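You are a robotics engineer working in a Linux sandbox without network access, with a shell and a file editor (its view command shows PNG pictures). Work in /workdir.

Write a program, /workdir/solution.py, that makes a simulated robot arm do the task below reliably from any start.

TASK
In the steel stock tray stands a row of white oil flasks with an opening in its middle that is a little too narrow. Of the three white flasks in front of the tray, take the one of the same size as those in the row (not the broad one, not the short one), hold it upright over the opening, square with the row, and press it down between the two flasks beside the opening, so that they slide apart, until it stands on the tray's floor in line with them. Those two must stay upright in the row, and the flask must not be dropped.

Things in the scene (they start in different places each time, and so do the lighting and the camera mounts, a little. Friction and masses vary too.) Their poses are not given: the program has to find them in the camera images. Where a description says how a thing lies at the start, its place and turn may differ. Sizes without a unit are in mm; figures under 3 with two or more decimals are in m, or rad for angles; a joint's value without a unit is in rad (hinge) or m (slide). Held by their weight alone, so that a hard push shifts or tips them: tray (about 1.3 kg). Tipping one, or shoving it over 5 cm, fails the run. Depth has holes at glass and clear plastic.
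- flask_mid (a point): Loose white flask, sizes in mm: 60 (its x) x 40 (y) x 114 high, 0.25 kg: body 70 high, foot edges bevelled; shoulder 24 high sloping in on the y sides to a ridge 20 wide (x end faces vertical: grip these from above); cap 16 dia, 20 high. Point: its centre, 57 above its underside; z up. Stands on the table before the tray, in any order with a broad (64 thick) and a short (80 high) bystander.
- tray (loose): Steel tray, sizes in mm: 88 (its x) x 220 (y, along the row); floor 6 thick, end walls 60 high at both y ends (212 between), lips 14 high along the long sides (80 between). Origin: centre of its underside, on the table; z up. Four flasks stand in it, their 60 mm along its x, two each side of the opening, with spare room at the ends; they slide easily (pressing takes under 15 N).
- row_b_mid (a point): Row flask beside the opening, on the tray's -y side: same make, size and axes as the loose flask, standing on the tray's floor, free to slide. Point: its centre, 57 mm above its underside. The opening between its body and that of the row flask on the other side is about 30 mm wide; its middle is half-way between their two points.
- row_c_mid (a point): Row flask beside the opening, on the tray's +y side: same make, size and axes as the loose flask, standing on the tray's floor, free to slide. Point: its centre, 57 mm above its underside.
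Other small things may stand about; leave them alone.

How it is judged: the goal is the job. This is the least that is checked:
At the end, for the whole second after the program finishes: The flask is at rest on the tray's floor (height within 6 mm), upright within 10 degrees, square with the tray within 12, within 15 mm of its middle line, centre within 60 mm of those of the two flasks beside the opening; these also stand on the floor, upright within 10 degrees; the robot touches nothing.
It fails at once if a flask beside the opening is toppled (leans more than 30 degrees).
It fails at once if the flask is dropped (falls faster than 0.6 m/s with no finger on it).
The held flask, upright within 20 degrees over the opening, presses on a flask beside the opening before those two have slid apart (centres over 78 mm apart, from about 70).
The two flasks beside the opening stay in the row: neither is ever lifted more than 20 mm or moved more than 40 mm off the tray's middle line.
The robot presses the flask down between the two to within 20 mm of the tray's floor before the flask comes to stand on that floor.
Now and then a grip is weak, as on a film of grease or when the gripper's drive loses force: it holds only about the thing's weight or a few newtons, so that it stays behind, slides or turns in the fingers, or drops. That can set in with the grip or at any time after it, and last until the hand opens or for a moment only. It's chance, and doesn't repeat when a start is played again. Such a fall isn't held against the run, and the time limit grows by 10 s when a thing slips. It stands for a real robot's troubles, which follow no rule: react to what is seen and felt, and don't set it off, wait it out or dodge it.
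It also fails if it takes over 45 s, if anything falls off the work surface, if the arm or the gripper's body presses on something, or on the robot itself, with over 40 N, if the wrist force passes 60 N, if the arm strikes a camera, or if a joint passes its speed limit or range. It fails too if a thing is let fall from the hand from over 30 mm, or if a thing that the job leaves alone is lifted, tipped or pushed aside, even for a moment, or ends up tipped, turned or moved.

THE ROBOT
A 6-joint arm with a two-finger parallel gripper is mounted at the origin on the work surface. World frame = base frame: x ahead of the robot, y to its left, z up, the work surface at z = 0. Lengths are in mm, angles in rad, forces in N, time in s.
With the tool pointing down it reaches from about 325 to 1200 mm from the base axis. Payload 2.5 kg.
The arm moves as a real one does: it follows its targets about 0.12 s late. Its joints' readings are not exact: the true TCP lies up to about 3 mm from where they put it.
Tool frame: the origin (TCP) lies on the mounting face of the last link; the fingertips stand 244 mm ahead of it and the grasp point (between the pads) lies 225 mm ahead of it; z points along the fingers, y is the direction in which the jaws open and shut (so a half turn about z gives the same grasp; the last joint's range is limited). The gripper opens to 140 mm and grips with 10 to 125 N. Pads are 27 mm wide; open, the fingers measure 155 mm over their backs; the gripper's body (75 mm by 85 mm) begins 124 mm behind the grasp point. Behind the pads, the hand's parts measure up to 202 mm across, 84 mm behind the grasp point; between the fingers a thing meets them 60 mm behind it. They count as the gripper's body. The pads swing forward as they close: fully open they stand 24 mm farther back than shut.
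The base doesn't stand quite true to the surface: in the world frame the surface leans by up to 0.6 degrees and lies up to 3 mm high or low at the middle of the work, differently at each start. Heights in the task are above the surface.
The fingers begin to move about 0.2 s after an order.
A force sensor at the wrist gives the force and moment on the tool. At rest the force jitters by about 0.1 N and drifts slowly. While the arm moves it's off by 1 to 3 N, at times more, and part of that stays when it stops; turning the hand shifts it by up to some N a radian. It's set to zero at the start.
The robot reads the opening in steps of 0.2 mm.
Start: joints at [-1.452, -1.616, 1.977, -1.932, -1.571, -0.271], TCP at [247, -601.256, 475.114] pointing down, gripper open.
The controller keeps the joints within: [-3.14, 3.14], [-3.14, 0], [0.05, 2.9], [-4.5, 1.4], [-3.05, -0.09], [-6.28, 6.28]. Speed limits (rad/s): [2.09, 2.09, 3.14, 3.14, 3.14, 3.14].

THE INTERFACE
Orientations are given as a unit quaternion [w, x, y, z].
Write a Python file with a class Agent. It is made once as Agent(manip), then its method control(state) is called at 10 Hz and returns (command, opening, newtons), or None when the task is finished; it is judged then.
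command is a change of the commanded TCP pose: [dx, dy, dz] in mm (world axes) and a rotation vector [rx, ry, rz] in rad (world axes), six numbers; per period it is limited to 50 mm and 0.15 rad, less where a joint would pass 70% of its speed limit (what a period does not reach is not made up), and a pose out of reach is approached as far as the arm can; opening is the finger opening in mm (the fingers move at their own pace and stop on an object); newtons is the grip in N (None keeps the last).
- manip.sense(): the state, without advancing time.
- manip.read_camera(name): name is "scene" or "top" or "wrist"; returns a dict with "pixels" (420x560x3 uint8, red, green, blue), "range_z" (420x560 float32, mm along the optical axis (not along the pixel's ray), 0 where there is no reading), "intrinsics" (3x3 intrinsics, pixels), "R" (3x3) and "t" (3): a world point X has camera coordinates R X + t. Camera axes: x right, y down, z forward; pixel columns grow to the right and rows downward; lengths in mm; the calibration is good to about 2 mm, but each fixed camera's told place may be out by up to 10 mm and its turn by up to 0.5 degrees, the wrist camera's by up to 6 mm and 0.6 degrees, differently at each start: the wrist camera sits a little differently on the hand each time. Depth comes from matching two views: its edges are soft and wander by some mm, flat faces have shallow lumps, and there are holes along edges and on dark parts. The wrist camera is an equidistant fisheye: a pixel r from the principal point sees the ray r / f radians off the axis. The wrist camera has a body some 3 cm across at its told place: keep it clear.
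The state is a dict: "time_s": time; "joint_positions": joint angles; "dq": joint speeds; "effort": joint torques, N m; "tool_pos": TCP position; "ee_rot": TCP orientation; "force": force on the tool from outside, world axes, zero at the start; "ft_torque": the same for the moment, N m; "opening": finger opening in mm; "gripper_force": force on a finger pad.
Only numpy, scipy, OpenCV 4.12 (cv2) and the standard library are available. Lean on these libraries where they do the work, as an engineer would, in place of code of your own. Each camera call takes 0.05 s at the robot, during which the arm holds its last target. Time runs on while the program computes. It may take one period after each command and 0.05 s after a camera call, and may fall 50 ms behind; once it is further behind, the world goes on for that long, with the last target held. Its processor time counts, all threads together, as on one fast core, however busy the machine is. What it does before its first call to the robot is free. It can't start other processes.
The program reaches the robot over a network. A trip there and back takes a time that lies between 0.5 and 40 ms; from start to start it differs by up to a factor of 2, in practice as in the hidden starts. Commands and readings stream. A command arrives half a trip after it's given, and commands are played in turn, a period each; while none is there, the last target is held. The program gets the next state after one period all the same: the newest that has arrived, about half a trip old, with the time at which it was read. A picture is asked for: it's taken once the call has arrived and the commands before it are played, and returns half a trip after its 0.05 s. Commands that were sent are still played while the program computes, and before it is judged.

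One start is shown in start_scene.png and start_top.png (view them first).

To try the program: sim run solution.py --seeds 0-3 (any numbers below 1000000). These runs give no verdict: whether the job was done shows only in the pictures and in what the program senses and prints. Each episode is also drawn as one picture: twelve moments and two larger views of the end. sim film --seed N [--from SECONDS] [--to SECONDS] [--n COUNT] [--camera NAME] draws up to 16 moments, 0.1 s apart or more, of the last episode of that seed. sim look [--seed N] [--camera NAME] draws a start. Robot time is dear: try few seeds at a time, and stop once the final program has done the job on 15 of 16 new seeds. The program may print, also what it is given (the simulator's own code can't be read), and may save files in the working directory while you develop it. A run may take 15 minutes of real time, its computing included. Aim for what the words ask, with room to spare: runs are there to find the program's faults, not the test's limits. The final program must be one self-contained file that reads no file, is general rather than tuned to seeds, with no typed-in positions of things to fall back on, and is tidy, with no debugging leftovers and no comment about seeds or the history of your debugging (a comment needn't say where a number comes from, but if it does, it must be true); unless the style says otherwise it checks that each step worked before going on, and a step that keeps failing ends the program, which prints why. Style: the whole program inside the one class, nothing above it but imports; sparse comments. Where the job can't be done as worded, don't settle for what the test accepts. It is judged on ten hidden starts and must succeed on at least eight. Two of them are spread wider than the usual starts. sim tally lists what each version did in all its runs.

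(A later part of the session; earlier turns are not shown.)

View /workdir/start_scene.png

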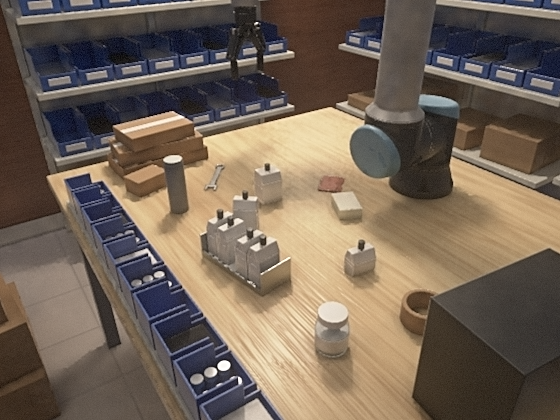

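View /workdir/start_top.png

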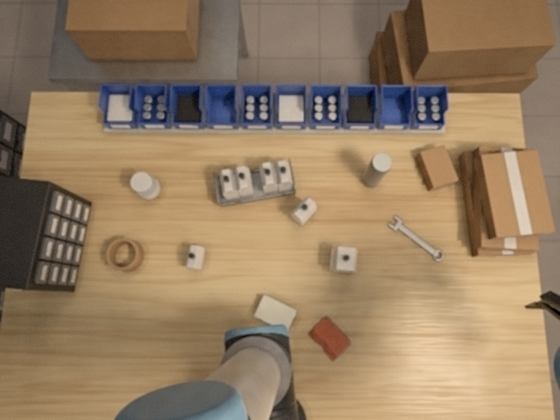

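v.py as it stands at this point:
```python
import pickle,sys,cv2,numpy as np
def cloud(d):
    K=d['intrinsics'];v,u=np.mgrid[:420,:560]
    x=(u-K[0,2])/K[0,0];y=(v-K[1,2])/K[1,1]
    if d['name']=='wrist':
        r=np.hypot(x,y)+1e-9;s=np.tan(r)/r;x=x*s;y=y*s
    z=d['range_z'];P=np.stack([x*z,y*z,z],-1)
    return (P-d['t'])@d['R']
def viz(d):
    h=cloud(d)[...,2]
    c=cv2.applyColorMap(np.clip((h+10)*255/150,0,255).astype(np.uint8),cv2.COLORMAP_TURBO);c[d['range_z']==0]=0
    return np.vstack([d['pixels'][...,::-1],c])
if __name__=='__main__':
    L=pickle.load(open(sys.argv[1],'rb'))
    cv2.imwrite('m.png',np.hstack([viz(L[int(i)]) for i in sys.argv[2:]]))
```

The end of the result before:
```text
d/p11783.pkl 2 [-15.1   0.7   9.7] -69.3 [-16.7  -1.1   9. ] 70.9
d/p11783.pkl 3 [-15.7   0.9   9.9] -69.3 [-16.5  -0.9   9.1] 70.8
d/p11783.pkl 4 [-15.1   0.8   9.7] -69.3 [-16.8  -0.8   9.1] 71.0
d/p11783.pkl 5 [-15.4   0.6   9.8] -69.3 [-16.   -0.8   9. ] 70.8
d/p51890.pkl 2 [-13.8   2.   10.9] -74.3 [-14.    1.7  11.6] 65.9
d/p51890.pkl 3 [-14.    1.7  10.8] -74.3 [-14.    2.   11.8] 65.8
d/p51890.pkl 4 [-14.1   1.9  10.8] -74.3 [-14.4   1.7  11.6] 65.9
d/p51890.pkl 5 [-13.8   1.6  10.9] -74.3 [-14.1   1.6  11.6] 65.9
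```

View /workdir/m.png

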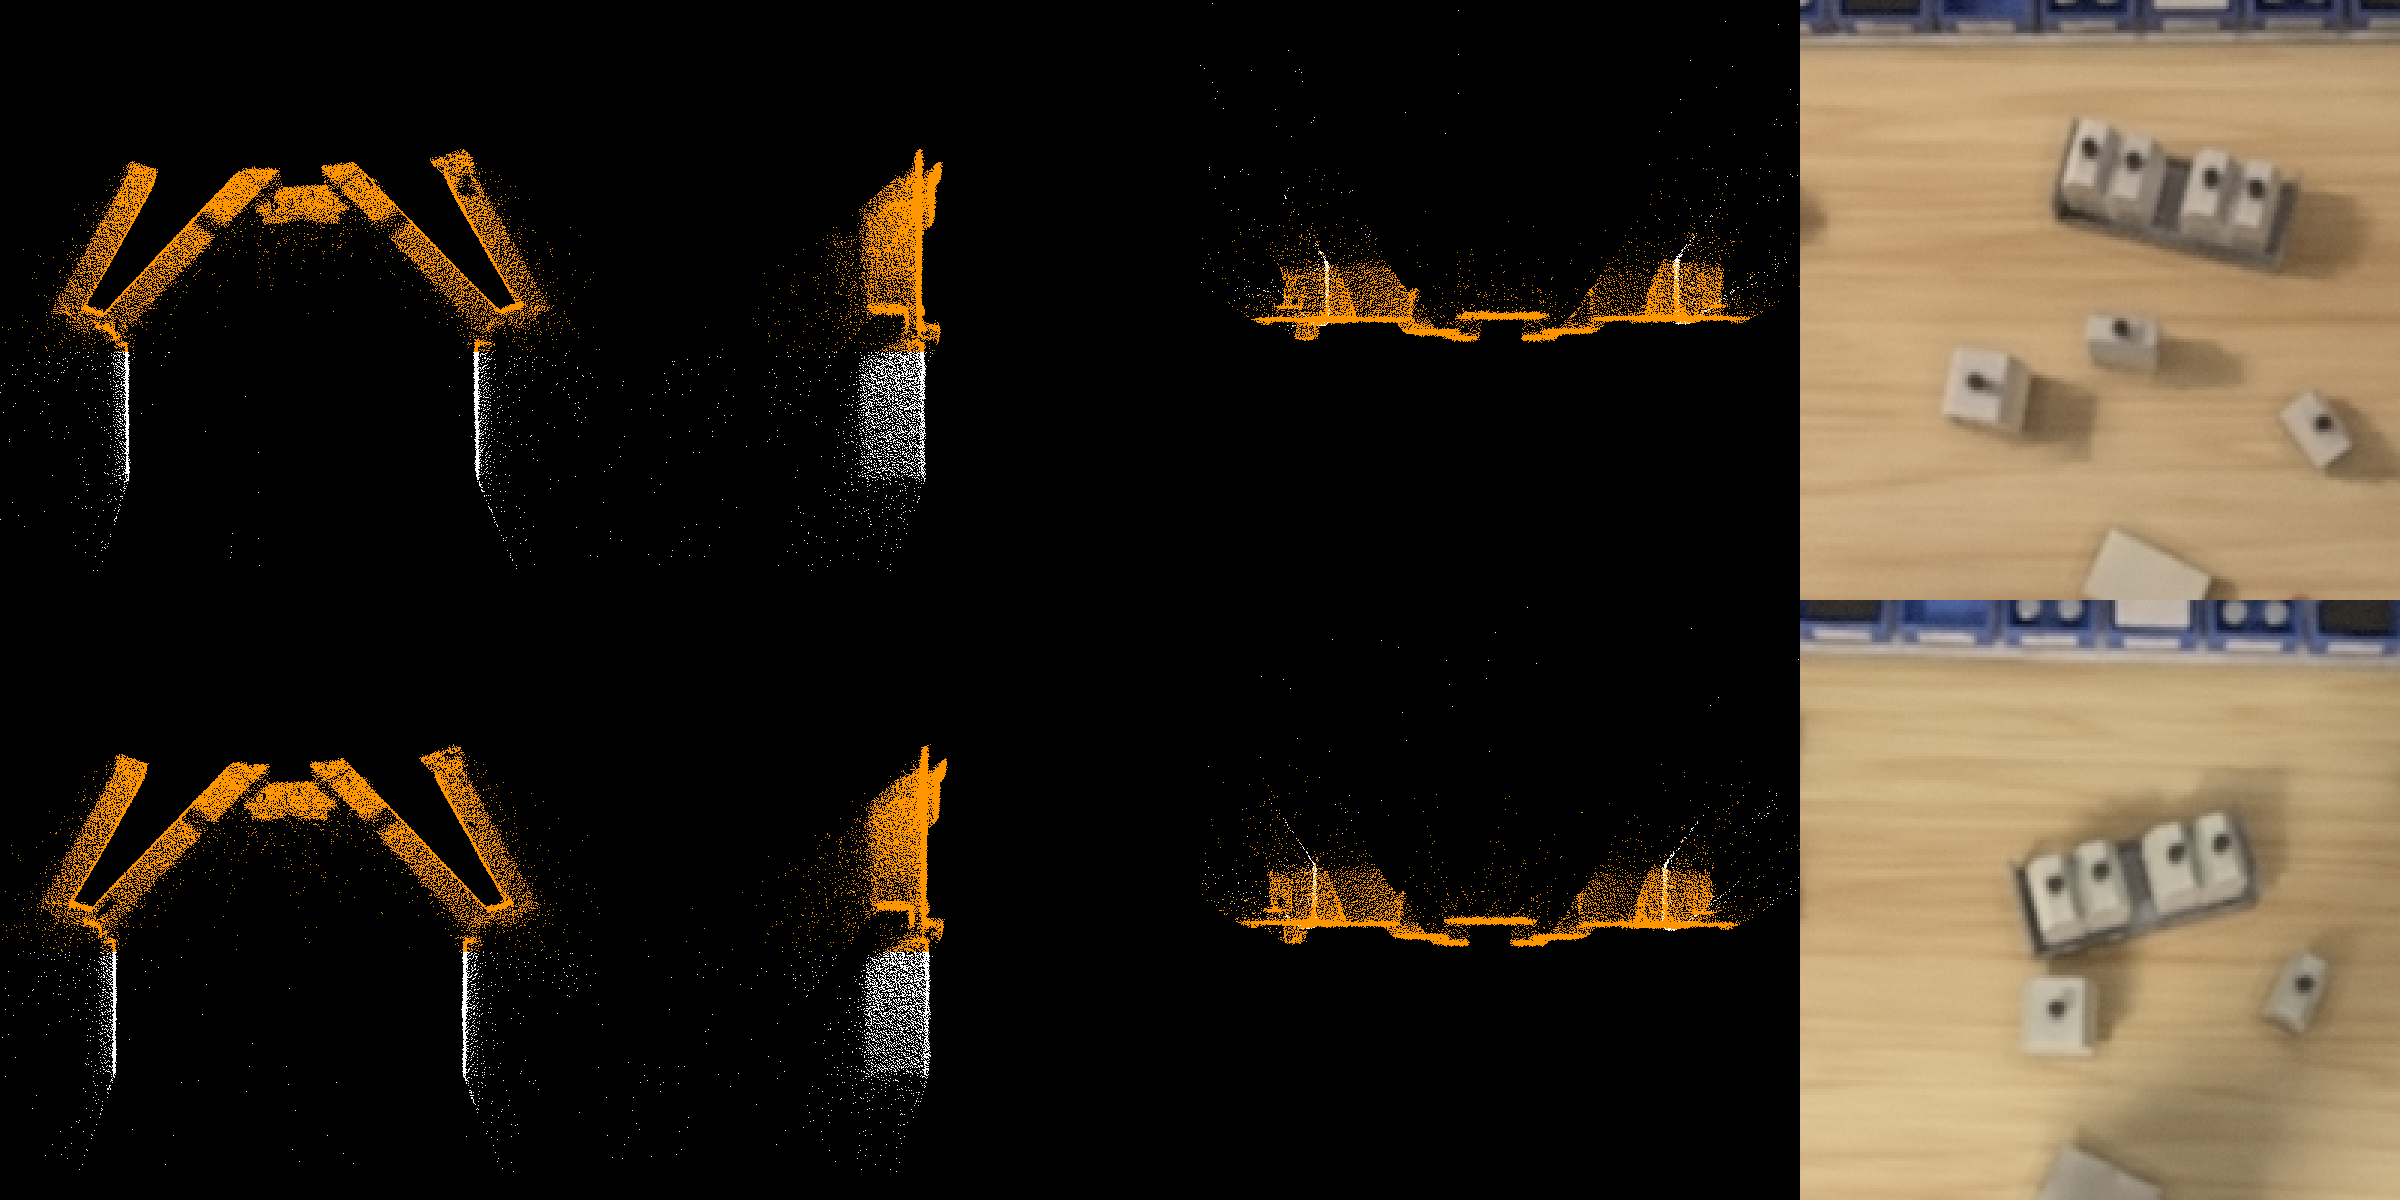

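```bash
cd /workdir; cat > solution.py <<'E'
from itertools import combinations
from types import SimpleNamespace

import cv2
import numpy as np
from scipy.optimize import least_squares
from scipy.spatial.transform import Rotation as Rot


class Agent:
    """Presses the matching loose flask into the opening of the row in the tray.

    Lengths are in mm. A flask's pose is (middle of its underside, rotation).
    """

    LENGTH, THICK, BODY, RIDGE, HEIGHT, CAP_R = 60.0, 40.0, 70.0, 94.0, 114.0, 8.0
    GRASP_AHEAD, PAD_HALF = 225.0, 13.5
    GRASP_HEIGHT = 66.0
    OPEN, GRIP = 84.0, 50.0
    UP = np.array([0.0, 0.0, 1.0])
    # Hand in the flask's frame: pointing down, jaws along the flask's x.
    HAND = Rot.from_matrix([[0, -1, 0], [-1, 0, 0], [0, 0, -1]])

    def __init__(self, manip):
        self.manip = manip
        self.state = None
        self.rays = {}
        self.camera_shift = np.zeros(3)
        self.opening = 140.0
        self.steps = self.job()

    def control(self, state):
        self.state = state
        self.tcp = np.array(state["tool_pos"], float)
        self.rot = Rot.from_quat(np.roll(state["ee_rot"], -1))
        try:
            return next(self.steps, None)
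        except RuntimeError as why:
            print(f"Stopped at {state['time_s']:.1f} s: {why}")
            return None

    # ---- Seeing ----

    def picture(self, name):
        shot = self.manip.read_camera(name)
        depth, k = shot["range_z"], shot["intrinsics"]
        if name not in self.rays:
            v, u = np.indices(depth.shape)
            x, y = (u - k[0, 2]) / k[0, 0], (v - k[1, 2]) / k[1, 1]
            r = np.hypot(x, y) + 1e-9
            stretch = np.tan(r) / r if name == "wrist" else 1.0
            self.rays[name] = np.dstack([x * stretch, y * stretch, np.ones_like(x)]).astype("f4")
        eye = -shot["R"].T @ shot["t"]
        if name == "wrist":
            eye = eye + self.rot.apply(self.camera_shift)
        xyz = cv2.transform(self.rays[name] * depth[..., None], np.c_[shot["R"].T, eye])
        hsv = cv2.cvtColor(shot["pixels"], cv2.COLOR_RGB2HSV)
        step = cv2.morphologyEx(depth, cv2.MORPH_GRADIENT, np.ones((3, 3), "u1"))
        return SimpleNamespace(xyz=xyz, valid=depth > 0, solid=(depth > 0) & (step < 0.05 * depth),
                               saturation=hsv[..., 1], value=hsv[..., 2], eye=eye, focal=k[0, 0])

    def in_hand(self, points):
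        return (points - self.tcp) @ self.rot.as_matrix()

    def calibrate_wrist(self):
        """Shifts the wrist camera so that it sees the open pads where they are."""
        view = self.picture("wrist")
        x, y, z = self.in_hand(view.xyz[view.valid]).T
        near = (abs(x) < 30) & (abs(abs(y) - self.state["opening"] / 2) < 18) & (abs(z - 192) < 17)
        pads = [near & (y < 0), near & (y > 0)]
        if min(pad.sum() for pad in pads) < 100:
            raise RuntimeError("the wrist camera does not see the pads")
        edge = np.mean([np.percentile(x[pad], 97) for pad in pads])
        middle = np.mean([np.median(y[pad]) for pad in pads])
        self.camera_shift = np.array([0.94 * self.PAD_HALF - edge, -middle, 0.0])

    @staticmethod
    def heights(view):
        """Height of each pixel over the plane fitted to the table."""
        points = view.xyz[::6, ::6][view.valid[::6, ::6]]
        design, plane = np.c_[points[:, :2], np.ones(len(points))], np.zeros(3)
        for band in (25, 10, 5, 3):
            flat = abs(points[:, 2] - design @ plane) < band
            plane = np.linalg.lstsq(design[flat], points[flat, 2], rcond=None)[0]
        return view.xyz @ np.array([-plane[0], -plane[1], 1], "f4") - np.float32(plane[2])

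    def caps(self, view):
        """Tops of the caps of full-height flasks: small dark spots on white."""
        height = self.heights(view)
        across = 2 * self.CAP_R * view.focal / (view.eye[2] - self.HEIGHT)
        kernel = np.ones((int(across) * 2 + 1,) * 2, "u1")
        around = cv2.morphologyEx(view.value, cv2.MORPH_CLOSE, kernel)
        dark = view.valid & (view.value < 0.6 * around) & (height > 98) & (height < 135)
        count, labels, stats, _ = cv2.connectedComponentsWithStats(dark.astype("u1"))
        found = []
        for i in range(1, count):
            u, v, w, h, area = stats[i]
            if not 0.2 < area / across ** 2 < 2.2 or max(w, h) > 2.5 * across:
                continue
            spot = view.xyz[v:v + h, u:u + w][labels[v:v + h, u:u + w] == i]
            top = spot[spot[:, 2] >= np.percentile(spot[:, 2], 75) - 3]
            found.append(np.median(top, axis=0).astype(float))
        return np.array(found).reshape(-1, 3)

    @staticmethod
    def find_row(caps, spacing):
        """Indices, in order, of the caps that stand in a line at the given spacing."""
        best, best_error = None, 8.0
        for group in map(np.array, combinations(range(len(caps)), len(spacing) + 1)):
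            xy = caps[group, :2] - caps[group, :2].mean(0)
            if abs(xy).max() > 130:
                continue
            along, aside = np.linalg.svd(xy)[2] @ xy.T
            order = np.argsort(along)
            error = max(abs(np.diff(along[order]) - spacing).max() / 1.5, abs(aside).max() / 1.5)
            if error < best_error:
                best, best_error = group[order], error
        return best

    def distance(self, local, thick=THICK):
        """Signed distance from a flask's surface of points in its frame."""
        x, y, z = abs(local[:, 0]), abs(local[:, 1]), local[:, 2]
        shoulder = ((y - thick / 2) * 24 + (z - self.BODY) * 10) / 26
        body = np.max([x - self.LENGTH / 2, y - thick / 2, -z, z - self.RIDGE, shoulder], axis=0)
        cap = np.max([np.hypot(x, y) - self.CAP_R, z - self.HEIGHT, self.BODY - z], axis=0)
        return np.minimum(body, cap)

    def fit(self, points, foot, rot, free, thick=THICK, scales=(4.0, 1.2)):
        """Refines a flask's pose; free picks from its own x, y, z and the turns about them."""
        points = points[::max(1, len(points) // 500)]
        local = (points - foot) @ rot.as_matrix()
        pivot = self.UP * self.BODY
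        change = np.zeros(6)

        def residual(values):
            change[free] = values
            turn = cv2.Rodrigues(change[3:] / 50)[0]
            return self.distance((local - pivot - change[:3]) @ turn + pivot, thick)

        values = np.zeros(len(free))
        for scale in scales:
            values = least_squares(residual, values, loss="cauchy", f_scale=scale,
                                   ftol=1e-3, max_nfev=20).x
        error = abs(residual(values))
        fitted = rot * Rot.from_rotvec(change[3:] / 50)
        return SimpleNamespace(foot=foot + rot.apply(pivot + change[:3]) - fitted.apply(pivot),
                               rot=fitted, error=np.minimum(error, 8).mean(),
                               share=(error < 2.5).mean())

    def standing_flask(self, view, cap, thick=THICK):
        """Fits an upright flask under a cap."""
        points = view.xyz[view.valid]
        offset = points - cap
        points = points[(np.hypot(offset[:, 0], offset[:, 1]) < 46) & (abs(offset[:, 2] + 22) < 28)]
        foot = cap - self.UP * self.HEIGHT
        turns = Rot.from_euler("z", np.arange(0, 180, 10), degrees=True)
        local = (points[::max(1, len(points) // 500)] - foot) @ turns.as_matrix()
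        errors = [np.minimum(abs(self.distance(p, thick)), 8).mean() for p in local]
        return self.fit(points, foot, turns[np.argmin(errors)], [0, 1, 2, 5], thick)

    def matching_flask(self, view, caps):
        """The flask under one of the caps that is as thick as those in the row."""
        fits = [(self.standing_flask(view, cap), self.standing_flask(view, cap, 64.0)) for cap in caps]
        fits = [thin for thin, broad in fits if thin.error < min(broad.error, 4.0)]
        return min(fits, key=lambda f: f.error, default=None)
E
cat > t.py <<'E'
import pickle,glob,time,numpy as np
from solution import *
np.set_printoptions(precision=1,suppress=True)
class M:
    def read_camera(s,n): return s.d
Agent.job=lambda s:iter([])
def load(a,d):
    a.manip.d=d;a.control(d['st'])
if __name__=='__main__':
 for f in sorted(glob.glob('d/p*.pkl')):
  L=pickle.load(open(f,'rb'));a=Agent(M());load(a,L[2]);a.calibrate_wrist();print(f,a.camera_shift)
  for i in (0,3,4,5):
    load(a,L[i]);t=time.process_time();v=a.picture(L[i]['name']);c=a.caps(v);r=a.find_row(c,[40,70,40]);print(i,len(c),r,time.process_time()-t)
    for j,k in enumerate(c):
        t=time.process_time();A=a.standing_flask(v,k);B=a.standing_flask(v,k,64.)
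        print('  ',j,k,A.foot,A.rot.as_euler('xyz',degrees=True)[2].round(1),round(A.error,2),round(B.error,2),round(time.process_time()-t,3))
E
OMP_NUM_THREADS=1 python3 t.py
```

```text
d/p11783.pkl [ 3.3 -0.8  0. ]
0 11 [0 1 2 3] 0.05330078999999999
   0 [673.7  39.2 123.3] [676.4  38.9  11. ] 165.9 3.15 4.19 0.109
   1 [661.8   0.5 121.7] [663.5   1.6   9.8] 165.4 3.47 3.64 0.124
   2 [645.3 -68.2 121.4] [645.3 -69.9   9.7] 169.2 3.31 4.18 0.1
   3 [ 636.3 -107.6  119. ] [ 636.9 -106.8    7.6] 163.3 3.57 4.18 0.109
   4 [598.7 527.9 134.3] [584.3 546.2  67.7] -172.0 2.19 2.19 0.141
   5 [554.9 528.2 111.1] [556.2 529.8  18.6] 30.3 5.31 5.38 0.107
   6 [536.8 532.  135.9] [534.3 526.8  19.2] 24.4 5.32 5.16 0.107
   7 [511.6  10.6 117. ] [511.8  12.6   4. ] 83.5 1.19 3.12 0.098
   8 [ 496.  -678.   100.3] [ 491.  -673.6   -3.3] -4.2 4.56 2.66 0.113
   9 [463.3 134.4 117.9] [462.2 133.2   5.3] 153.5 3.85 1.64 0.104
   10 [359.5 553.  135.8] [379.9 566.1  69.4] -20.4 1.89 4.92 0.123
3 7 [0 1 2 3] 0.025176811000000132
   0 [ 627.2 -108.9  119.4] [ 627.7 -108.5    5.7] 164.6 3.05 3.74 0.111
   1 [638.  -69.5 119.7] [638.6 -69.4   6. ] 165.1 3.21 3.78 0.102
   2 [654.2  -2.2 119.5] [654.9  -0.6   6.3] 165.2 3.24 3.88 0.104
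   3 [667.8  37.  119.9] [669.1  37.8   6. ] 164.3 2.71 3.88 0.096
   4 [506.3  10.1 114.3] [505.9  11.2   0.8] 82.4 0.59 1.52 0.108
   5 [461.6 135.2 115. ] [458.7 125.5   1.8] -9.0 2.71 0.74 0.107
   6 [ 69.7  37.4 131.5] [50.8 22.9 66.5] 103.3 2.25 4.96 0.133
4 5 [0 1 2 3] 0.02097028099999987
   0 [ 629.  -107.6  119.9] [ 628.8 -108.     6.1] 165.1 3.02 3.74 0.092
   1 [639.6 -68.5 120. ] [639.5 -68.8   6.3] 164.9 3.21 3.87 0.106
   2 [655.9  -1.8 119.9] [656.8  -0.3   6.3] 165.8 3.27 3.81 0.096
   3 [669.   37.1 120. ] [669.1  38.9   6.3] 165.8 2.7 3.81 0.095
   4 [508.6  10.7 114.5] [506.3  11.9   0.8] 82.4 0.56 1.3 0.11
5 5 [0 1 2 3] 0.022393222999999907
   0 [669.7  37.1 120.7] [669.1  37.2   6.8] 165.7 3.26 3.79 0.121
   1 [656.2  -2.1 120.5] [656.1  -1.7   6.7] 164.8 2.95 3.59 0.11
   2 [640.  -68.9 120.5] [639.5 -70.7   6.8] 164.6 3.21 3.76 0.098
   3 [ 631.7 -107.7  120.2] [ 628.9 -109.7    6.5] 165.3 2.99 4.01 0.099
   4 [509.3  10.5 113.7] [506.8   9.6   0.1] 82.5 0.61 1.32 0.109
d/p51890.pkl [1.4 4.2 0. ]
0 8 [1 2 3 4] 0.034429571000000436
   0 [586.  534.8 129.4] [575.1 540.7  10.6] 168.7 4.59 5.13 0.107
   1 [ 592.7 -100.8  115.7] [ 594.5 -101.5    0.6] 16.4 3.64 4.02 0.099
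   2 [583.2 -64.1 113.4] [585.7 -64.2   1.3] 18.9 3.37 3.5 0.118
   3 [565.1   3.4 115.2] [567.    4.8   1.1] 12.9 3.82 4.2 0.096
   4 [553.6  42.3 115.3] [555.1  41.7   3.1] 13.7 3.29 3.96 0.088
   5 [517.5 334.  108.1] [518.2 337.3  -2.4] 19.0 1.37 2.13 0.113
   6 [443.1  39.2 110.7] [442.7  39.3  -0.4] 153.6 4.1 1.44 0.123
   7 [348.2 559.5 131.2] [357.6 562.9  16.1] -1.3 4.47 5.2 0.102
3 6 [0 1 2 3] 0.02174921800000007
   0 [ 598.6 -111.5  120.4] [ 599.  -111.4    6.6] 14.8 2.97 3.84 0.1
   1 [589.2 -71.5 120.6] [589.1 -72.    6.7] 15.0 3.16 3.81 0.096
   2 [571.9  -6.1 120.8] [571.2  -5.1   7.1] 15.8 3.25 3.82 0.091
   3 [559.1  32.6 121.1] [558.6  33.7   7. ] 15.1 2.79 3.8 0.093
   4 [452.   28.8 115.5] [449.5  19.2   2.7] 178.2 3.22 0.65 0.122
   5 [ 68.4  36.2 124.3] [87.8 30.6 57. ] 104.4 2.38 5.38 0.128
4 5 [0 1 2 3] 0.0217889729999996
   0 [ 599.4 -111.2  120.6] [ 598.  -111.6    6.8] 14.9 3.04 3.79 0.095
   1 [590.  -71.9 120.9] [588.7 -72.1   7. ] 15.8 3.17 3.75 0.096
   2 [572.6  -6.3 121. ] [571.4  -4.8   7.4] 14.8 3.24 3.79 0.093
   3 [559.6  32.8 121.2] [558.2  33.9   7.4] 15.4 2.72 3.86 0.092
   4 [458.2  29.  115.5] [450.7  36.8   2.6] 173.5 2.16 1.99 0.135
5 5 [0 1 2 3] 0.022339893999999916
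   0 [559.5  32.  121. ] [557.4  31.9   7.5] 14.9 3.11 3.83 0.109
   1 [572.2  -6.4 120.9] [570.2  -6.4   7.3] 14.9 3.14 3.81 0.104
   2 [589.3 -72.6 121. ] [588.2 -74.3   7.5] 14.6 3.06 3.72 0.096
   3 [ 598.2 -105.7  120.4] [594.5 -90.8   7.2] 68.0 4.98 3.52 0.144
   4 [451.6  28.6 116.3] [448.5  28.1  15.7] -0.4 3.81 0.56 0.119
```

```bash
cd /workdir; cp solution.py see.py; python3 - <<'E'
s=open('solution.py').read()
i=s.index('    def standing_flask')
s=s[:i]+'''    def standing_flask(self, view, caps, index, thick=THICK):
        """Fits an upright flask under one of the caps."""
        cap, points = caps[index], view.xyz[view.solid]
        offset = points - cap.astype("f4")
        points = points[(np.hypot(offset[:, 0], offset[:, 1]) < 46) & (abs(offset[:, 2] + 22) < 28)]
        points = points[::max(1, len(points) // 600)]
        points = points[cdist(points[:, :2], caps[:, :2]).argmin(1) == index]
        if len(points) < 30:
            return SimpleNamespace(error=np.inf)
        foot = cap - self.UP * self.HEIGHT
        turns = Rot.from_euler("z", np.arange(0, 180, 10), degrees=True)
        errors = [np.minimum(abs(self.distance(local, thick)), 8).mean()
                  for local in (points - foot) @ turns.as_matrix()]
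        flask = self.fit(points, foot, turns[np.argmin(errors)], [0, 1, 2, 5], thick)
        if np.linalg.norm(flask.foot - foot) > 12:
            flask.error = np.inf
        return flask

    def matching_flasks(self, view, caps, indices):
        """The flasks under the given caps that are as thick as those in the row, best first."""
        fits = [(self.standing_flask(view, caps, i), i) for i in indices]
        return sorted((flask for flask, i in fits if flask.error < 3.5
                       and flask.error < self.standing_flask(view, caps, i, 64.0).error),
                      key=lambda flask: flask.error)

    @staticmethod
    def row_rotation(points):
        """Frame of the row through the points: y along it, x away from the robot."""
        along = np.linalg.svd(points[:, :2] - points[:, :2].mean(0))[2][0]
        out = np.array([along[1], -along[0]])
        out *= np.sign(out @ points[0, :2])
        return Rot.from_euler("z", np.arctan2(out[1], out[0]))

    def held_flask(self):
        """Pose of the flask between the pads, or None if it is not there."""
        view = self.picture("wrist")
        foot, rot = self.tcp + self.rot.apply(self.held.foot), self.rot * self.held.rot
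        points = view.xyz[::2, ::2][view.solid[::2, ::2]]
        hand, row = self.in_hand(points), (points - self.slot) @ self.row_rot.as_matrix()
        others = (abs(row[:, 1]) > 23) & (abs(row[:, 1]) < 115) & (abs(row[:, 0]) < 50) & (row[:, 2] < 120)
        points = points[(abs(hand[:, 0]) < 55) & (abs(hand[:, 1]) < 25) & (hand[:, 2] > 150)
                        & (hand[:, 2] < 290) & (row[:, 2] > 12) & ~others]
        if len(points) < 60:
            return None
        flask = self.fit(points, foot, rot, [1, 2, 3], scales=(8.0, 1.2))
        return flask if flask.share > 0.5 else None

    # ---- Moving ----

    def order(self, shift=(0, 0, 0), turn=(0, 0, 0)):
        self.aim = self.aim + shift
        return np.r_[shift, turn], self.opening, self.GRIP

    def settle(self):
        for _ in range(12):
            yield self.order()
            if abs(self.state["dq"]).max() < 0.015:
                break
        self.aim = self.tcp

    def glide(self, tcp, rot, speed=450.0):
        """Streams a smooth straight move from the commanded pose."""
        shift, turn = tcp - self.aim, (rot * self.aim_rot.inv()).as_rotvec()
        length = np.linalg.norm(shift)
        seconds = max(1.5 * length / speed, np.sqrt(6 * length / 1500), 1.5 * np.linalg.norm(turn) / 1.45)
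        u = np.linspace(0, 1, int(10 * seconds) + 2)
        self.aim_rot = rot
        for part in np.diff(u * u * (3 - 2 * u)):
            yield self.order(shift * part, turn * part)

    def move(self, tcp, rot, speed=450.0):
        yield from self.glide(tcp, rot, speed)
        yield self.order()
        yield from self.settle()

    def hand_for(self, rot, near):
        """Of the two hand turns that grip a flask's end faces, the one closer to near."""
        options = [rot * Rot.from_euler("z", a) * self.HAND for a in (0, np.pi)]
        return min(options, key=lambda option: (option * near.inv()).magnitude())

    def look_at(self, point, hand):
        yield from self.move(np.r_[(point - hand.apply([55, 0, 0]))[:2], 400], hand)
        return self.picture("wrist")

    def set_fingers(self, opening):
        self.opening = opening
        for i in range(25):
            before = self.state["opening"]
            yield self.order()
            if i >= 3 and abs(self.state["opening"] - before) < 0.5:
                break

    # ---- The job ----

    def job(self):
        self.aim, self.aim_rot = self.tcp, self.rot
        self.calibrate_wrist()
        top = self.picture("top")
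        caps = self.caps(top)
        row = self.find_row(caps, [41, 70, 41])
        middle = caps[row].mean(0)
        loose = self.matching_flasks(top, caps, [i for i in range(len(caps)) if i not in row and np.linalg.norm(caps[i]-middle)<520])
        self.row_rot = self.row_rotation(caps[row])
        self.opening = self.OPEN
        view = yield from self.look_at(middle, self.row_rot * self.HAND)
        caps = self.caps(view)
        row = self.find_row(caps, [41, 70, 41])
        feet = np.array([self.standing_flask(view, caps, i).foot for i in row])
        self.slot, self.row_rot = feet[1:3].mean(0), self.row_rotation(feet)
        print("row", feet, (feet-self.slot)@self.row_rot.as_matrix(), [f.error for f in loose])
        place = self.row_rot * self.HAND
        guess = loose[0].foot + self.slot - middle
        view = yield from self.look_at(guess, self.hand_for(loose[0].rot, place))
        caps = self.caps(view)
        flask = self.matching_flasks(view, caps, [np.linalg.norm((caps-guess)[:, :2], axis=1).argmin()])[0]
        print(flask.foot, flask.error)
        hand = self.hand_for(flask.rot, self.rot)
        grasp = flask.foot + self.UP * (self.GRASP_HEIGHT + self.GRASP_AHEAD)
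        yield from self.glide(grasp + self.UP * 85, hand)
        yield from self.move(grasp, hand, 150)
        self.held = SimpleNamespace(foot=self.rot.inv().apply(flask.foot - self.tcp), rot=self.HAND.inv())
        def chk(tag):
            f = self.held_flask()
            if f is None: print(tag, None); return
            print(tag, self.state["time_s"], self.in_hand(f.foot), (self.HAND*self.rot.inv()*f.rot).as_rotvec(degrees=True), round(f.error,2), round(f.share,2))
            return f
        yield from self.set_fingers(0)
        chk("grip")
        yield from self.move(grasp + self.UP * 20, hand, 150)
        chk("lift")
        yield from self.move(grasp + self.UP * 145, hand, 250)
        chk("top")
        yield from self.move(self.slot + self.UP * (139 + 291), place, 300)
        f = chk("hover")
        yield from self.move(self.tcp + self.slot + self.UP * 100 - f.foot, place, 150)
        f = chk("entry")
        base = self.state["force"]
        self.trace = True
        for i in range(90):
            h = self.aim[2] - self.tcp[2]
            left = self.aim[2] - (self.slot[2] + self.held.foot[2])
            yield self.order(-self.UP * (3 if left > 5 else 0.5))
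            if i % 10 == 9: chk("press")
            if self.state["force"][2] - base[2] > (30 if left > 5 else 12): break
        yield from self.settle()
        chk("end")
        yield from self.set_fingers(self.OPEN)
        self.trace = False
        yield from self.move(self.tcp + self.UP * 100, place, 200)
        view = yield from self.look_at(self.slot, place)
        caps = self.caps(view)
        print((caps - self.slot) @ self.row_rot.as_matrix())
'''
s=s.replace("from scipy.spatial.transform","from scipy.spatial.distance import cdist\nfrom scipy.spatial.transform")
s=s.replace("        points = points[::max(1, len(points) // 500)]\n        local = (points - foot) @ rot","        points = points[::max(1, len(points) // 500)]\n        local = (points - foot) @ rot")
open('solution.py','w').write(s)
E
cat > wrap.txt <<'E'

import pickle
np.set_printoptions(precision=1,suppress=True,linewidth=200)
Base=Agent
class Spy:
    def __init__(s,m,a): s.m=m;s.a=a
    def sense(s): return s.m.sense()
    def read_camera(s,n):
        d=s.m.read_camera(n); s.a.shots.append(dict(d,name=n,st=s.a.state)); return d
class Agent(Base):
    trace=False
    def __init__(s,m):
        s.shots=[];s.states=[]
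        Base.__init__(s,Spy(m,s))
    def control(s,st):
        s.states.append(st)
        r=Base.control(s,st)
        if s.trace: print('   %.2f'%st['time_s'],s.tcp,s.row_rot.inv().apply(st['force']),st['opening'],round(st['gripper_force'],1))
        if r is None:
            n='d/r%d'%int(abs(s.shots[1]['t'][0])*1000); print(n)
            pickle.dump(s.shots,open(n+'.pkl','wb'));pickle.dump(s.states,open(n+'.st','wb'))
        return r
E
cat solution.py wrap.txt > dev.py; sim run dev.py --seeds 0-1
```

```text
seed 0: ran (20.91 s, 0.1 s of it while the program computed)
  peaks (forces smoothed over 0.04 s; joint_speed as a share of its limit): {'wrist_N': 33.87, 'joint_speed': 0.5}
  printed:
    row [[ 518.6 -135.2   10.3]
     [ 529.9  -94.7   10.5]
     [ 549.1  -26.6   10.9]
     [ 563.7   12.4   11.2]] [[  1.5 -77.4  -0.4]
     [  0.7 -35.4  -0.2]
     [ -0.7  35.4   0.2]
     [  2.1  76.9   0.5]] [np.float64(1.1626908142917851)]
    [446.4  58.9   5.3] 0.42815370321308566
    grip 6.4167 [  0.   -0.1 291.2] [-0.3 -0.   0. ] 0.39 1.0
    lift 7.0667 [ -0.   -0.1 291.2] [-0.3 -0.  -0. ] 0.37 1.0
    top 8.225 [ -0.1  -0.1 291.3] [-0.1  0.  -0. ] 0.38 1.0
    hover 9.775 [ -0.1  -0.1 291.2] [-0.2 -0.   0. ] 0.39 1.0
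    entry 10.525 [ -0.   -0.1 291.3] [-0.3 -0.   0. ] 0.4 1.0
       10.53 [539.5 -60.8 401.9] [ 0.6 -0.1 -2. ] 58.976 50.6
       10.68 [539.6 -60.8 401.5] [ 0.9 -0.1 -1. ] 58.976 50.6
       10.78 [539.6 -60.8 399.2] [ 0.  -0.8 -1.8] 58.976 50.6
       10.88 [539.5 -60.8 396.3] [ 0.6 -0.3 -1.7] 58.976 50.6
       10.98 [539.5 -60.8 393.3] [ 0.8 -0.2 -2.1] 58.976 50.6
       11.08 [539.5 -60.8 390.3] [ 0.6 -0.5 -2.5] 58.976 50.6
       11.18 [539.5 -60.8 387.3] [ 0.   0.  -2.5] 58.976 50.6
       11.28 [539.5 -60.8 384.3] [ 0.2 -0.3 -2. ] 58.976 50.6
       11.38 [539.5 -60.8 381.3] [ 0.5 -0.5 -2.1] 58.976 50.6
       11.48 [539.5 -60.8 378.3] [ 0.5 -0.  -2.7] 58.976 50.6
    press 11.5833 [  0.2  -0.1 291.2] [-0.4  0.  -0. ] 0.39 1.0
       11.58 [539.6 -60.8 375.4] [ 0.2 -0.  -0.5] 58.976 50.6
       11.73 [539.6 -60.8 372. ] [ 1.1 -0.4  1.5] 58.976 50.8
       11.83 [539.7 -60.8 369.5] [ 0.4 -0.6  1.1] 58.976 50.8
       11.93 [539.7 -60.8 366.6] [ 1.5 -0.4  0.9] 58.976 50.8
       12.03 [539.6 -60.8 363.5] [ 0.6 -0.7 -1.4] 58.976 50.6
       12.13 [539.6 -60.8 360.4] [ 0.8 -0.2 -1.1] 58.976 50.6
       12.23 [539.6 -60.8 357.4] [ 0.5  0.  -0.5] 58.976 50.6
       12.33 [539.6 -60.8 354.5] [ 0.5  0.3 -0.3] 58.976 50.6
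       12.43 [539.6 -60.8 351.5] [ 0.2 -0.  -0.3] 58.976 50.6
       12.53 [539.6 -60.8 348.5] [ 0.2  0.8 -0.2] 58.976 50.6
    press 12.6333 [  0.5  -0.1 291.2] [-0.7  0.  -0. ] 0.37 1.0
       12.63 [539.6 -60.8 345.5] [ 0.1  0.2 -0.3] 58.976 50.6
       12.79 [539.6 -60.8 341.9] [ 0.1  0.1 -0.1] 58.976 50.6
       12.89 [539.6 -60.8 339.4] [ 0.4 -0.4 -0.3] 58.976 50.6
       12.99 [539.6 -60.8 336.5] [ 0.8 -0.6 -0.3] 58.976 50.6
       13.09 [539.6 -60.8 333.5] [ 0.8 -0.2 -0.9] 58.976 50.6
       13.19 [539.6 -60.8 330.4] [ 0.5 -0.3 -0.8] 58.976 50.6
       13.29 [539.6 -60.8 327.4] [ 0.7 -0.5 -1.4] 58.976 50.6
       13.39 [539.6 -60.8 324.4] [ 0.9 -0.3 -0.7] 58.976 50.6
       13.49 [539.6 -60.8 321.5] [-0.1 -0.1 -0.7] 58.976 50.6
       13.59 [539.6 -60.8 318.5] [ 0.7 -0.2 -1. ] 58.976 50.6
    press 13.6917 [  0.6  -0.1 291.4] [-0.6  0.   0. ] 0.39 1.0
       13.69 [539.6 -60.8 315.5] [ 0.5  0.  -0.6] 58.976 50.6
       13.84 [539.6 -60.8 311.9] [ 0.3 -0.6 -0.3] 58.976 50.6
       13.94 [539.6 -60.8 309.4] [ 0.1 -0.6 -0.6] 58.976 50.6
       14.04 [539.6 -60.8 306.8] [ 0.4 -0.1 -1. ] 58.976 50.6
       14.14 [539.6 -60.8 305.7] [ 0.4 -0.2 -0.8] 58.976 50.6
       14.24 [539.6 -60.8 305.1] [ 0.4 -0.4 -0.7] 58.976 50.6
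       14.34 [539.6 -60.8 304.6] [ 0.4 -0.5 -0.5] 58.976 50.6
       14.44 [539.6 -60.8 304.1] [ 0.6 -0.4 -1. ] 58.976 50.6
       14.54 [539.6 -60.8 303.6] [ 0.6 -0.6 -0.6] 58.976 50.6
       14.64 [539.6 -60.8 303.1] [ 0.6 -0.7 -0.9] 58.976 50.6
    press 14.7417 [  0.2  -0.1 291.2] [-0.4 -0.   0. ] 0.58 0.96
       14.74 [539.6 -60.8 302.6] [ 0.5 -0.7 -0.9] 58.976 50.6
       14.89 [539.6 -60.8 302.1] [-0.7 -1.2  3.1] 58.976 51.0
       14.99 [539.7 -60.9 301.8] [-1.9 -1.3  5.1] 58.976 51.5
       15.09 [539.7 -60.9 301.4] [-2.2 -0.8  5.5] 58.976 52.1
       15.19 [539.7 -60.9 300.9] [-1.9 -0.2  5.6] 58.976 52.9
       15.29 [539.7 -60.8 300.4] [-2.2 -0.1  5.6] 58.976 53.7
       15.39 [539.7 -60.8 299.9] [-2.  -0.4  5.8] 58.976 54.5
       15.49 [539.7 -60.8 299.4] [-2.3 -0.3  5.9] 58.976 55.3
       15.59 [539.7 -60.8 298.9] [-2.1 -0.4  5.9] 58.976 56.1
       15.69 [539.7 -60.8 298.4] [-2.  -0.2  5.7] 58.976 56.9
    press 15.7917 [ -0.2  -0.1 287. ] [ 0.1  0.  -0. ] 0.62 0.96
       15.79 [539.7 -60.8 297.9] [-2.   0.1  5.9] 58.976 57.8
       15.95 [539.7 -60.8 297.3] [-2.4  0.1  6.1] 58.976 58.8
       16.05 [539.7 -60.8 296.9] [-2.3 -0.2  6.2] 58.976 59.5
       16.15 [539.7 -60.8 296.4] [-2.3 -0.   6.1] 58.976 60.4
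       16.25 [539.7 -60.8 295.9] [-2.3 -0.2  6.4] 58.976 61.2
       16.35 [539.7 -60.8 295.4] [-2.5 -0.2  6.5] 58.976 62.1
       16.45 [539.7 -60.8 294.9] [-2.8 -0.3  6.6] 58.976 63.1
       16.55 [539.7 -60.8 294.4] [-2.7 -0.   6.6] 58.976 64.0
       16.65 [539.7 -60.8 293.9] [-2.7 -0.1  6.8] 58.976 64.9
       16.75 [539.7 -60.8 293.4] [-2.9 -0.   6.9] 58.976 65.9
    press 16.85 [ -0.1  -0.1 282.1] [ 0.  0. -0.] 0.66 0.93
       16.85 [539.7 -60.8 292.9] [-2.7 -0.1  7. ] 58.976 66.9
       17.00 [539.7 -60.8 292.3] [-2.8 -0.2  7.1] 58.976 68.0
       17.10 [539.7 -60.8 291.9] [-2.7  0.   7.4] 58.976 68.9
       17.20 [539.8 -60.9 291.7] [-9.3  0.6 23.9] 58.976 70.1
    end 17.3 [ -0.1  -0.1 281. ] [ 0.1  0.  -0. ] 0.58 0.95
       17.30 [539.9 -60.9 291.7] [-11.8   1.2  30.7] 58.976 70.7
       17.46 [540.  -60.9 291.7] [-12.    1.3  31.4] 58.976 70.7
       17.56 [540.  -60.9 291.7] [-12.    1.2  31.4] 58.976 70.7
       17.66 [539.6 -60.8 290.8] [0.2 0.1 0.1] 81.286 0.0
       17.76 [539.6 -60.8 290.6] [ 0.4 -0.2 -0. ] 84.002 0.0
    [[  1.2 -79.7 113.4]
     [ -0.7 -40.2 113.7]
     [  1.3  -1.3 113.7]
     [  0.2  39.  114.2]
     [  2.5  78.3 114.3]]
    d/r43767
seed 1: ran (19.46 s, 0.05 s of it while the program computed)
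  peaks (forces smoothed over 0.04 s; joint_speed as a share of its limit): {'wrist_N': 26.56, 'joint_speed': 0.41}
  printed:
    row [[ 599.1 -112.     6.7]
     [ 587.8  -72.7    6.8]
     [ 573.1   -5.1    6.9]
     [ 559.3   33.6    7.1]] [[ -0.6 -75.4  -0.1]
     [ -1.5 -34.5  -0. ]
     [  1.5  34.5   0. ]
     [ -2.   75.5   0.3]] [np.float64(1.4367334742432163)]
    [523.  327.1   1.5] 0.46567439989943454
    grip 6.5833 [  0.5  -0.1 290.8] [-0.4 -0.   0. ] 0.75 0.95
    lift 7.2417 [  0.3  -0.1 290.9] [-0.2 -0.  -0. ] 0.54 0.98
    top 8.4083 [  0.4  -0.1 290.9] [-0.3  0.   0. ] 0.37 1.0
    hover 10.5667 [  0.6  -0.1 290.8] [-0.4 -0.  -0. ] 0.37 1.0
    entry 11.3333 [  0.5  -0.1 291. ] [-0.4  0.  -0. ] 0.38 1.0
       11.33 [580.3 -38.6 397.7] [-0.1  0.1 -2.1] 58.976 50.4
       11.49 [580.4 -38.6 397.4] [-0.  -0.2 -1.8] 58.976 50.4
       11.59 [580.4 -38.6 395.3] [-0.6  0.3 -2. ] 58.976 50.4
       11.69 [580.3 -38.6 392.4] [-0.4  0.1 -2.6] 58.976 50.4
       11.79 [580.3 -38.6 389.4] [ 0.3  0.2 -2.1] 58.976 50.4
       11.89 [580.3 -38.6 386.4] [-0.1  0.5 -1.5] 58.976 50.4
       11.99 [580.3 -38.6 383.4] [ 0.2 -0.7 -2.1] 58.976 50.4
       12.09 [580.3 -38.6 380.4] [ 0.5 -0.  -2.7] 58.976 50.4
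       12.19 [580.3 -38.6 377.4] [-0.3  0.5 -1.6] 58.976 50.4
       12.29 [580.4 -38.6 374.4] [ 0.1 -1.  -1. ] 58.976 50.3
    press 12.3917 [  0.6  -0.1 291.2] [-0.4 -0.   0. ] 0.4 1.0
       12.39 [580.4 -38.7 371.6] [-0.1 -1.   2.5] 58.976 50.8
       12.55 [580.5 -38.6 368. ] [0.2 0.3 2.4] 58.976 50.7
       12.65 [580.5 -38.6 365.6] [0.2 0.2 2. ] 58.976 50.7
       12.75 [580.5 -38.6 362.6] [-0.4 -0.1  0.5] 58.976 50.5
       12.85 [580.4 -38.6 359.5] [ 0.2  0.1 -0.6] 58.976 50.5
       12.95 [580.4 -38.6 356.5] [0.4 0.3 0.1] 58.976 50.5
       13.05 [580.4 -38.6 353.5] [-0.3  0.3 -0.1] 58.976 50.5
       13.15 [580.4 -38.6 350.5] [-0.   0.6  0.2] 58.976 50.5
       13.25 [580.4 -38.6 347.5] [0.6 0.5 0. ] 58.976 50.5
       13.35 [580.4 -38.6 344.6] [ 0.3 -0.1 -0.2] 58.976 50.5
    press 13.45 [  0.6  -0.1 291.1] [-0.4 -0.  -0. ] 0.4 1.0
       13.45 [580.4 -38.6 341.6] [-0.5 -0.4  0.4] 58.976 50.5
       13.62 [580.4 -38.6 337.9] [-0.4 -0.2  0.5] 58.976 50.5
       13.72 [580.4 -38.6 335.5] [-0.3  0.8  0.5] 58.976 50.5
       13.82 [580.4 -38.6 332.6] [ 0.3 -0.7  0.7] 58.976 50.5
       13.92 [580.5 -38.6 329.7] [-0.3  0.1  1.5] 58.976 50.6
       14.02 [580.5 -38.6 326.7] [-0.1 -0.4  0.9] 58.976 50.6
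       14.12 [580.5 -38.6 323.7] [ 0.2 -0.3  1. ] 58.976 50.6
       14.22 [580.4 -38.6 320.6] [ 0.1 -0.3 -0.9] 58.976 50.5
       14.32 [580.4 -38.6 317.5] [-0.1  0.1 -1.3] 58.976 50.7
       14.42 [580.4 -38.6 314.5] [-0.3 -0.5 -1.9] 58.976 50.7
    press 14.5167 [  1.3  -0.1 291.2] [-0.9  0.   0. ] 0.42 1.0
       14.52 [580.4 -38.6 311.5] [-0.3  0.  -1.7] 58.976 50.7
       14.68 [580.4 -38.6 307.8] [ 0.3 -0.3 -1.3] 58.976 50.6
       14.78 [580.4 -38.6 305.4] [ 0.5 -0.5 -1.7] 58.976 50.7
       14.88 [580.3 -38.6 302.7] [ 0.1 -1.2 -1.5] 58.976 50.7
       14.97 [580.3 -38.6 301.5] [-0.1 -0.7 -1.5] 58.976 50.7
       15.07 [580.4 -38.6 300.9] [ 0.  -0.6 -1.5] 58.976 50.7
       15.18 [580.4 -38.6 300.4] [-0.2 -0.6 -1.6] 58.976 50.7
       15.28 [580.4 -38.6 299.9] [-0.1 -0.2 -1.7] 58.976 50.7
       15.38 [580.4 -38.6 299.4] [ 0.2 -0.8 -1.7] 58.976 50.7
       15.47 [580.4 -38.6 298.9] [-0.1 -0.7 -1.5] 58.976 50.7
    press 15.575 [  0.1  -0.1 290.9] [-0.1  0.  -0. ] 0.58 0.96
       15.57 [580.4 -38.6 298.4] [-0.4 -0.   1.3] 58.976 50.9
       15.74 [580.5 -38.7 298.2] [-6.9  4.  16.7] 58.976 52.2
    end 15.8417 [  0.6  -0.1 290.8] [-0.5 -0.  -0. ] 0.59 0.96
       15.84 [580.5 -38.7 298.2] [-10.5   5.9  25.6] 58.976 52.9
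       16.00 [580.5 -38.7 298.1] [-9.7  5.6 24.1] 58.976 52.9
       16.10 [580.5 -38.7 298.1] [-9.6  5.7 24.2] 58.976 52.9
       16.20 [580.4 -38.6 297.6] [-0.4  0.2  0.1] 79.152 0.0
       16.30 [580.4 -38.6 297.4] [-0.1  0.1  0. ] 84.002 0.0
    [[  -0.3  -79.5  113.8]
     [   0.5  -39.8  113.9]
     [   1.3   -0.2  113.8]
     [   0.4   39.4  113.8]
     [  -1.9   79.   114.1]
     [-104.5   92.7  107.4]]
    d/r51890
seed 0 drawn, picture: /workdir/pics/film_4_0.png
seed 1 drawn, picture: /workdir/pics/film_4_1.png
2 run
```

View /workdir/pics/film_4_0.png

```bash
cd /workdir; python3 v.py d/r43767.pkl 3 4 7 11
```

View /workdir/m.png

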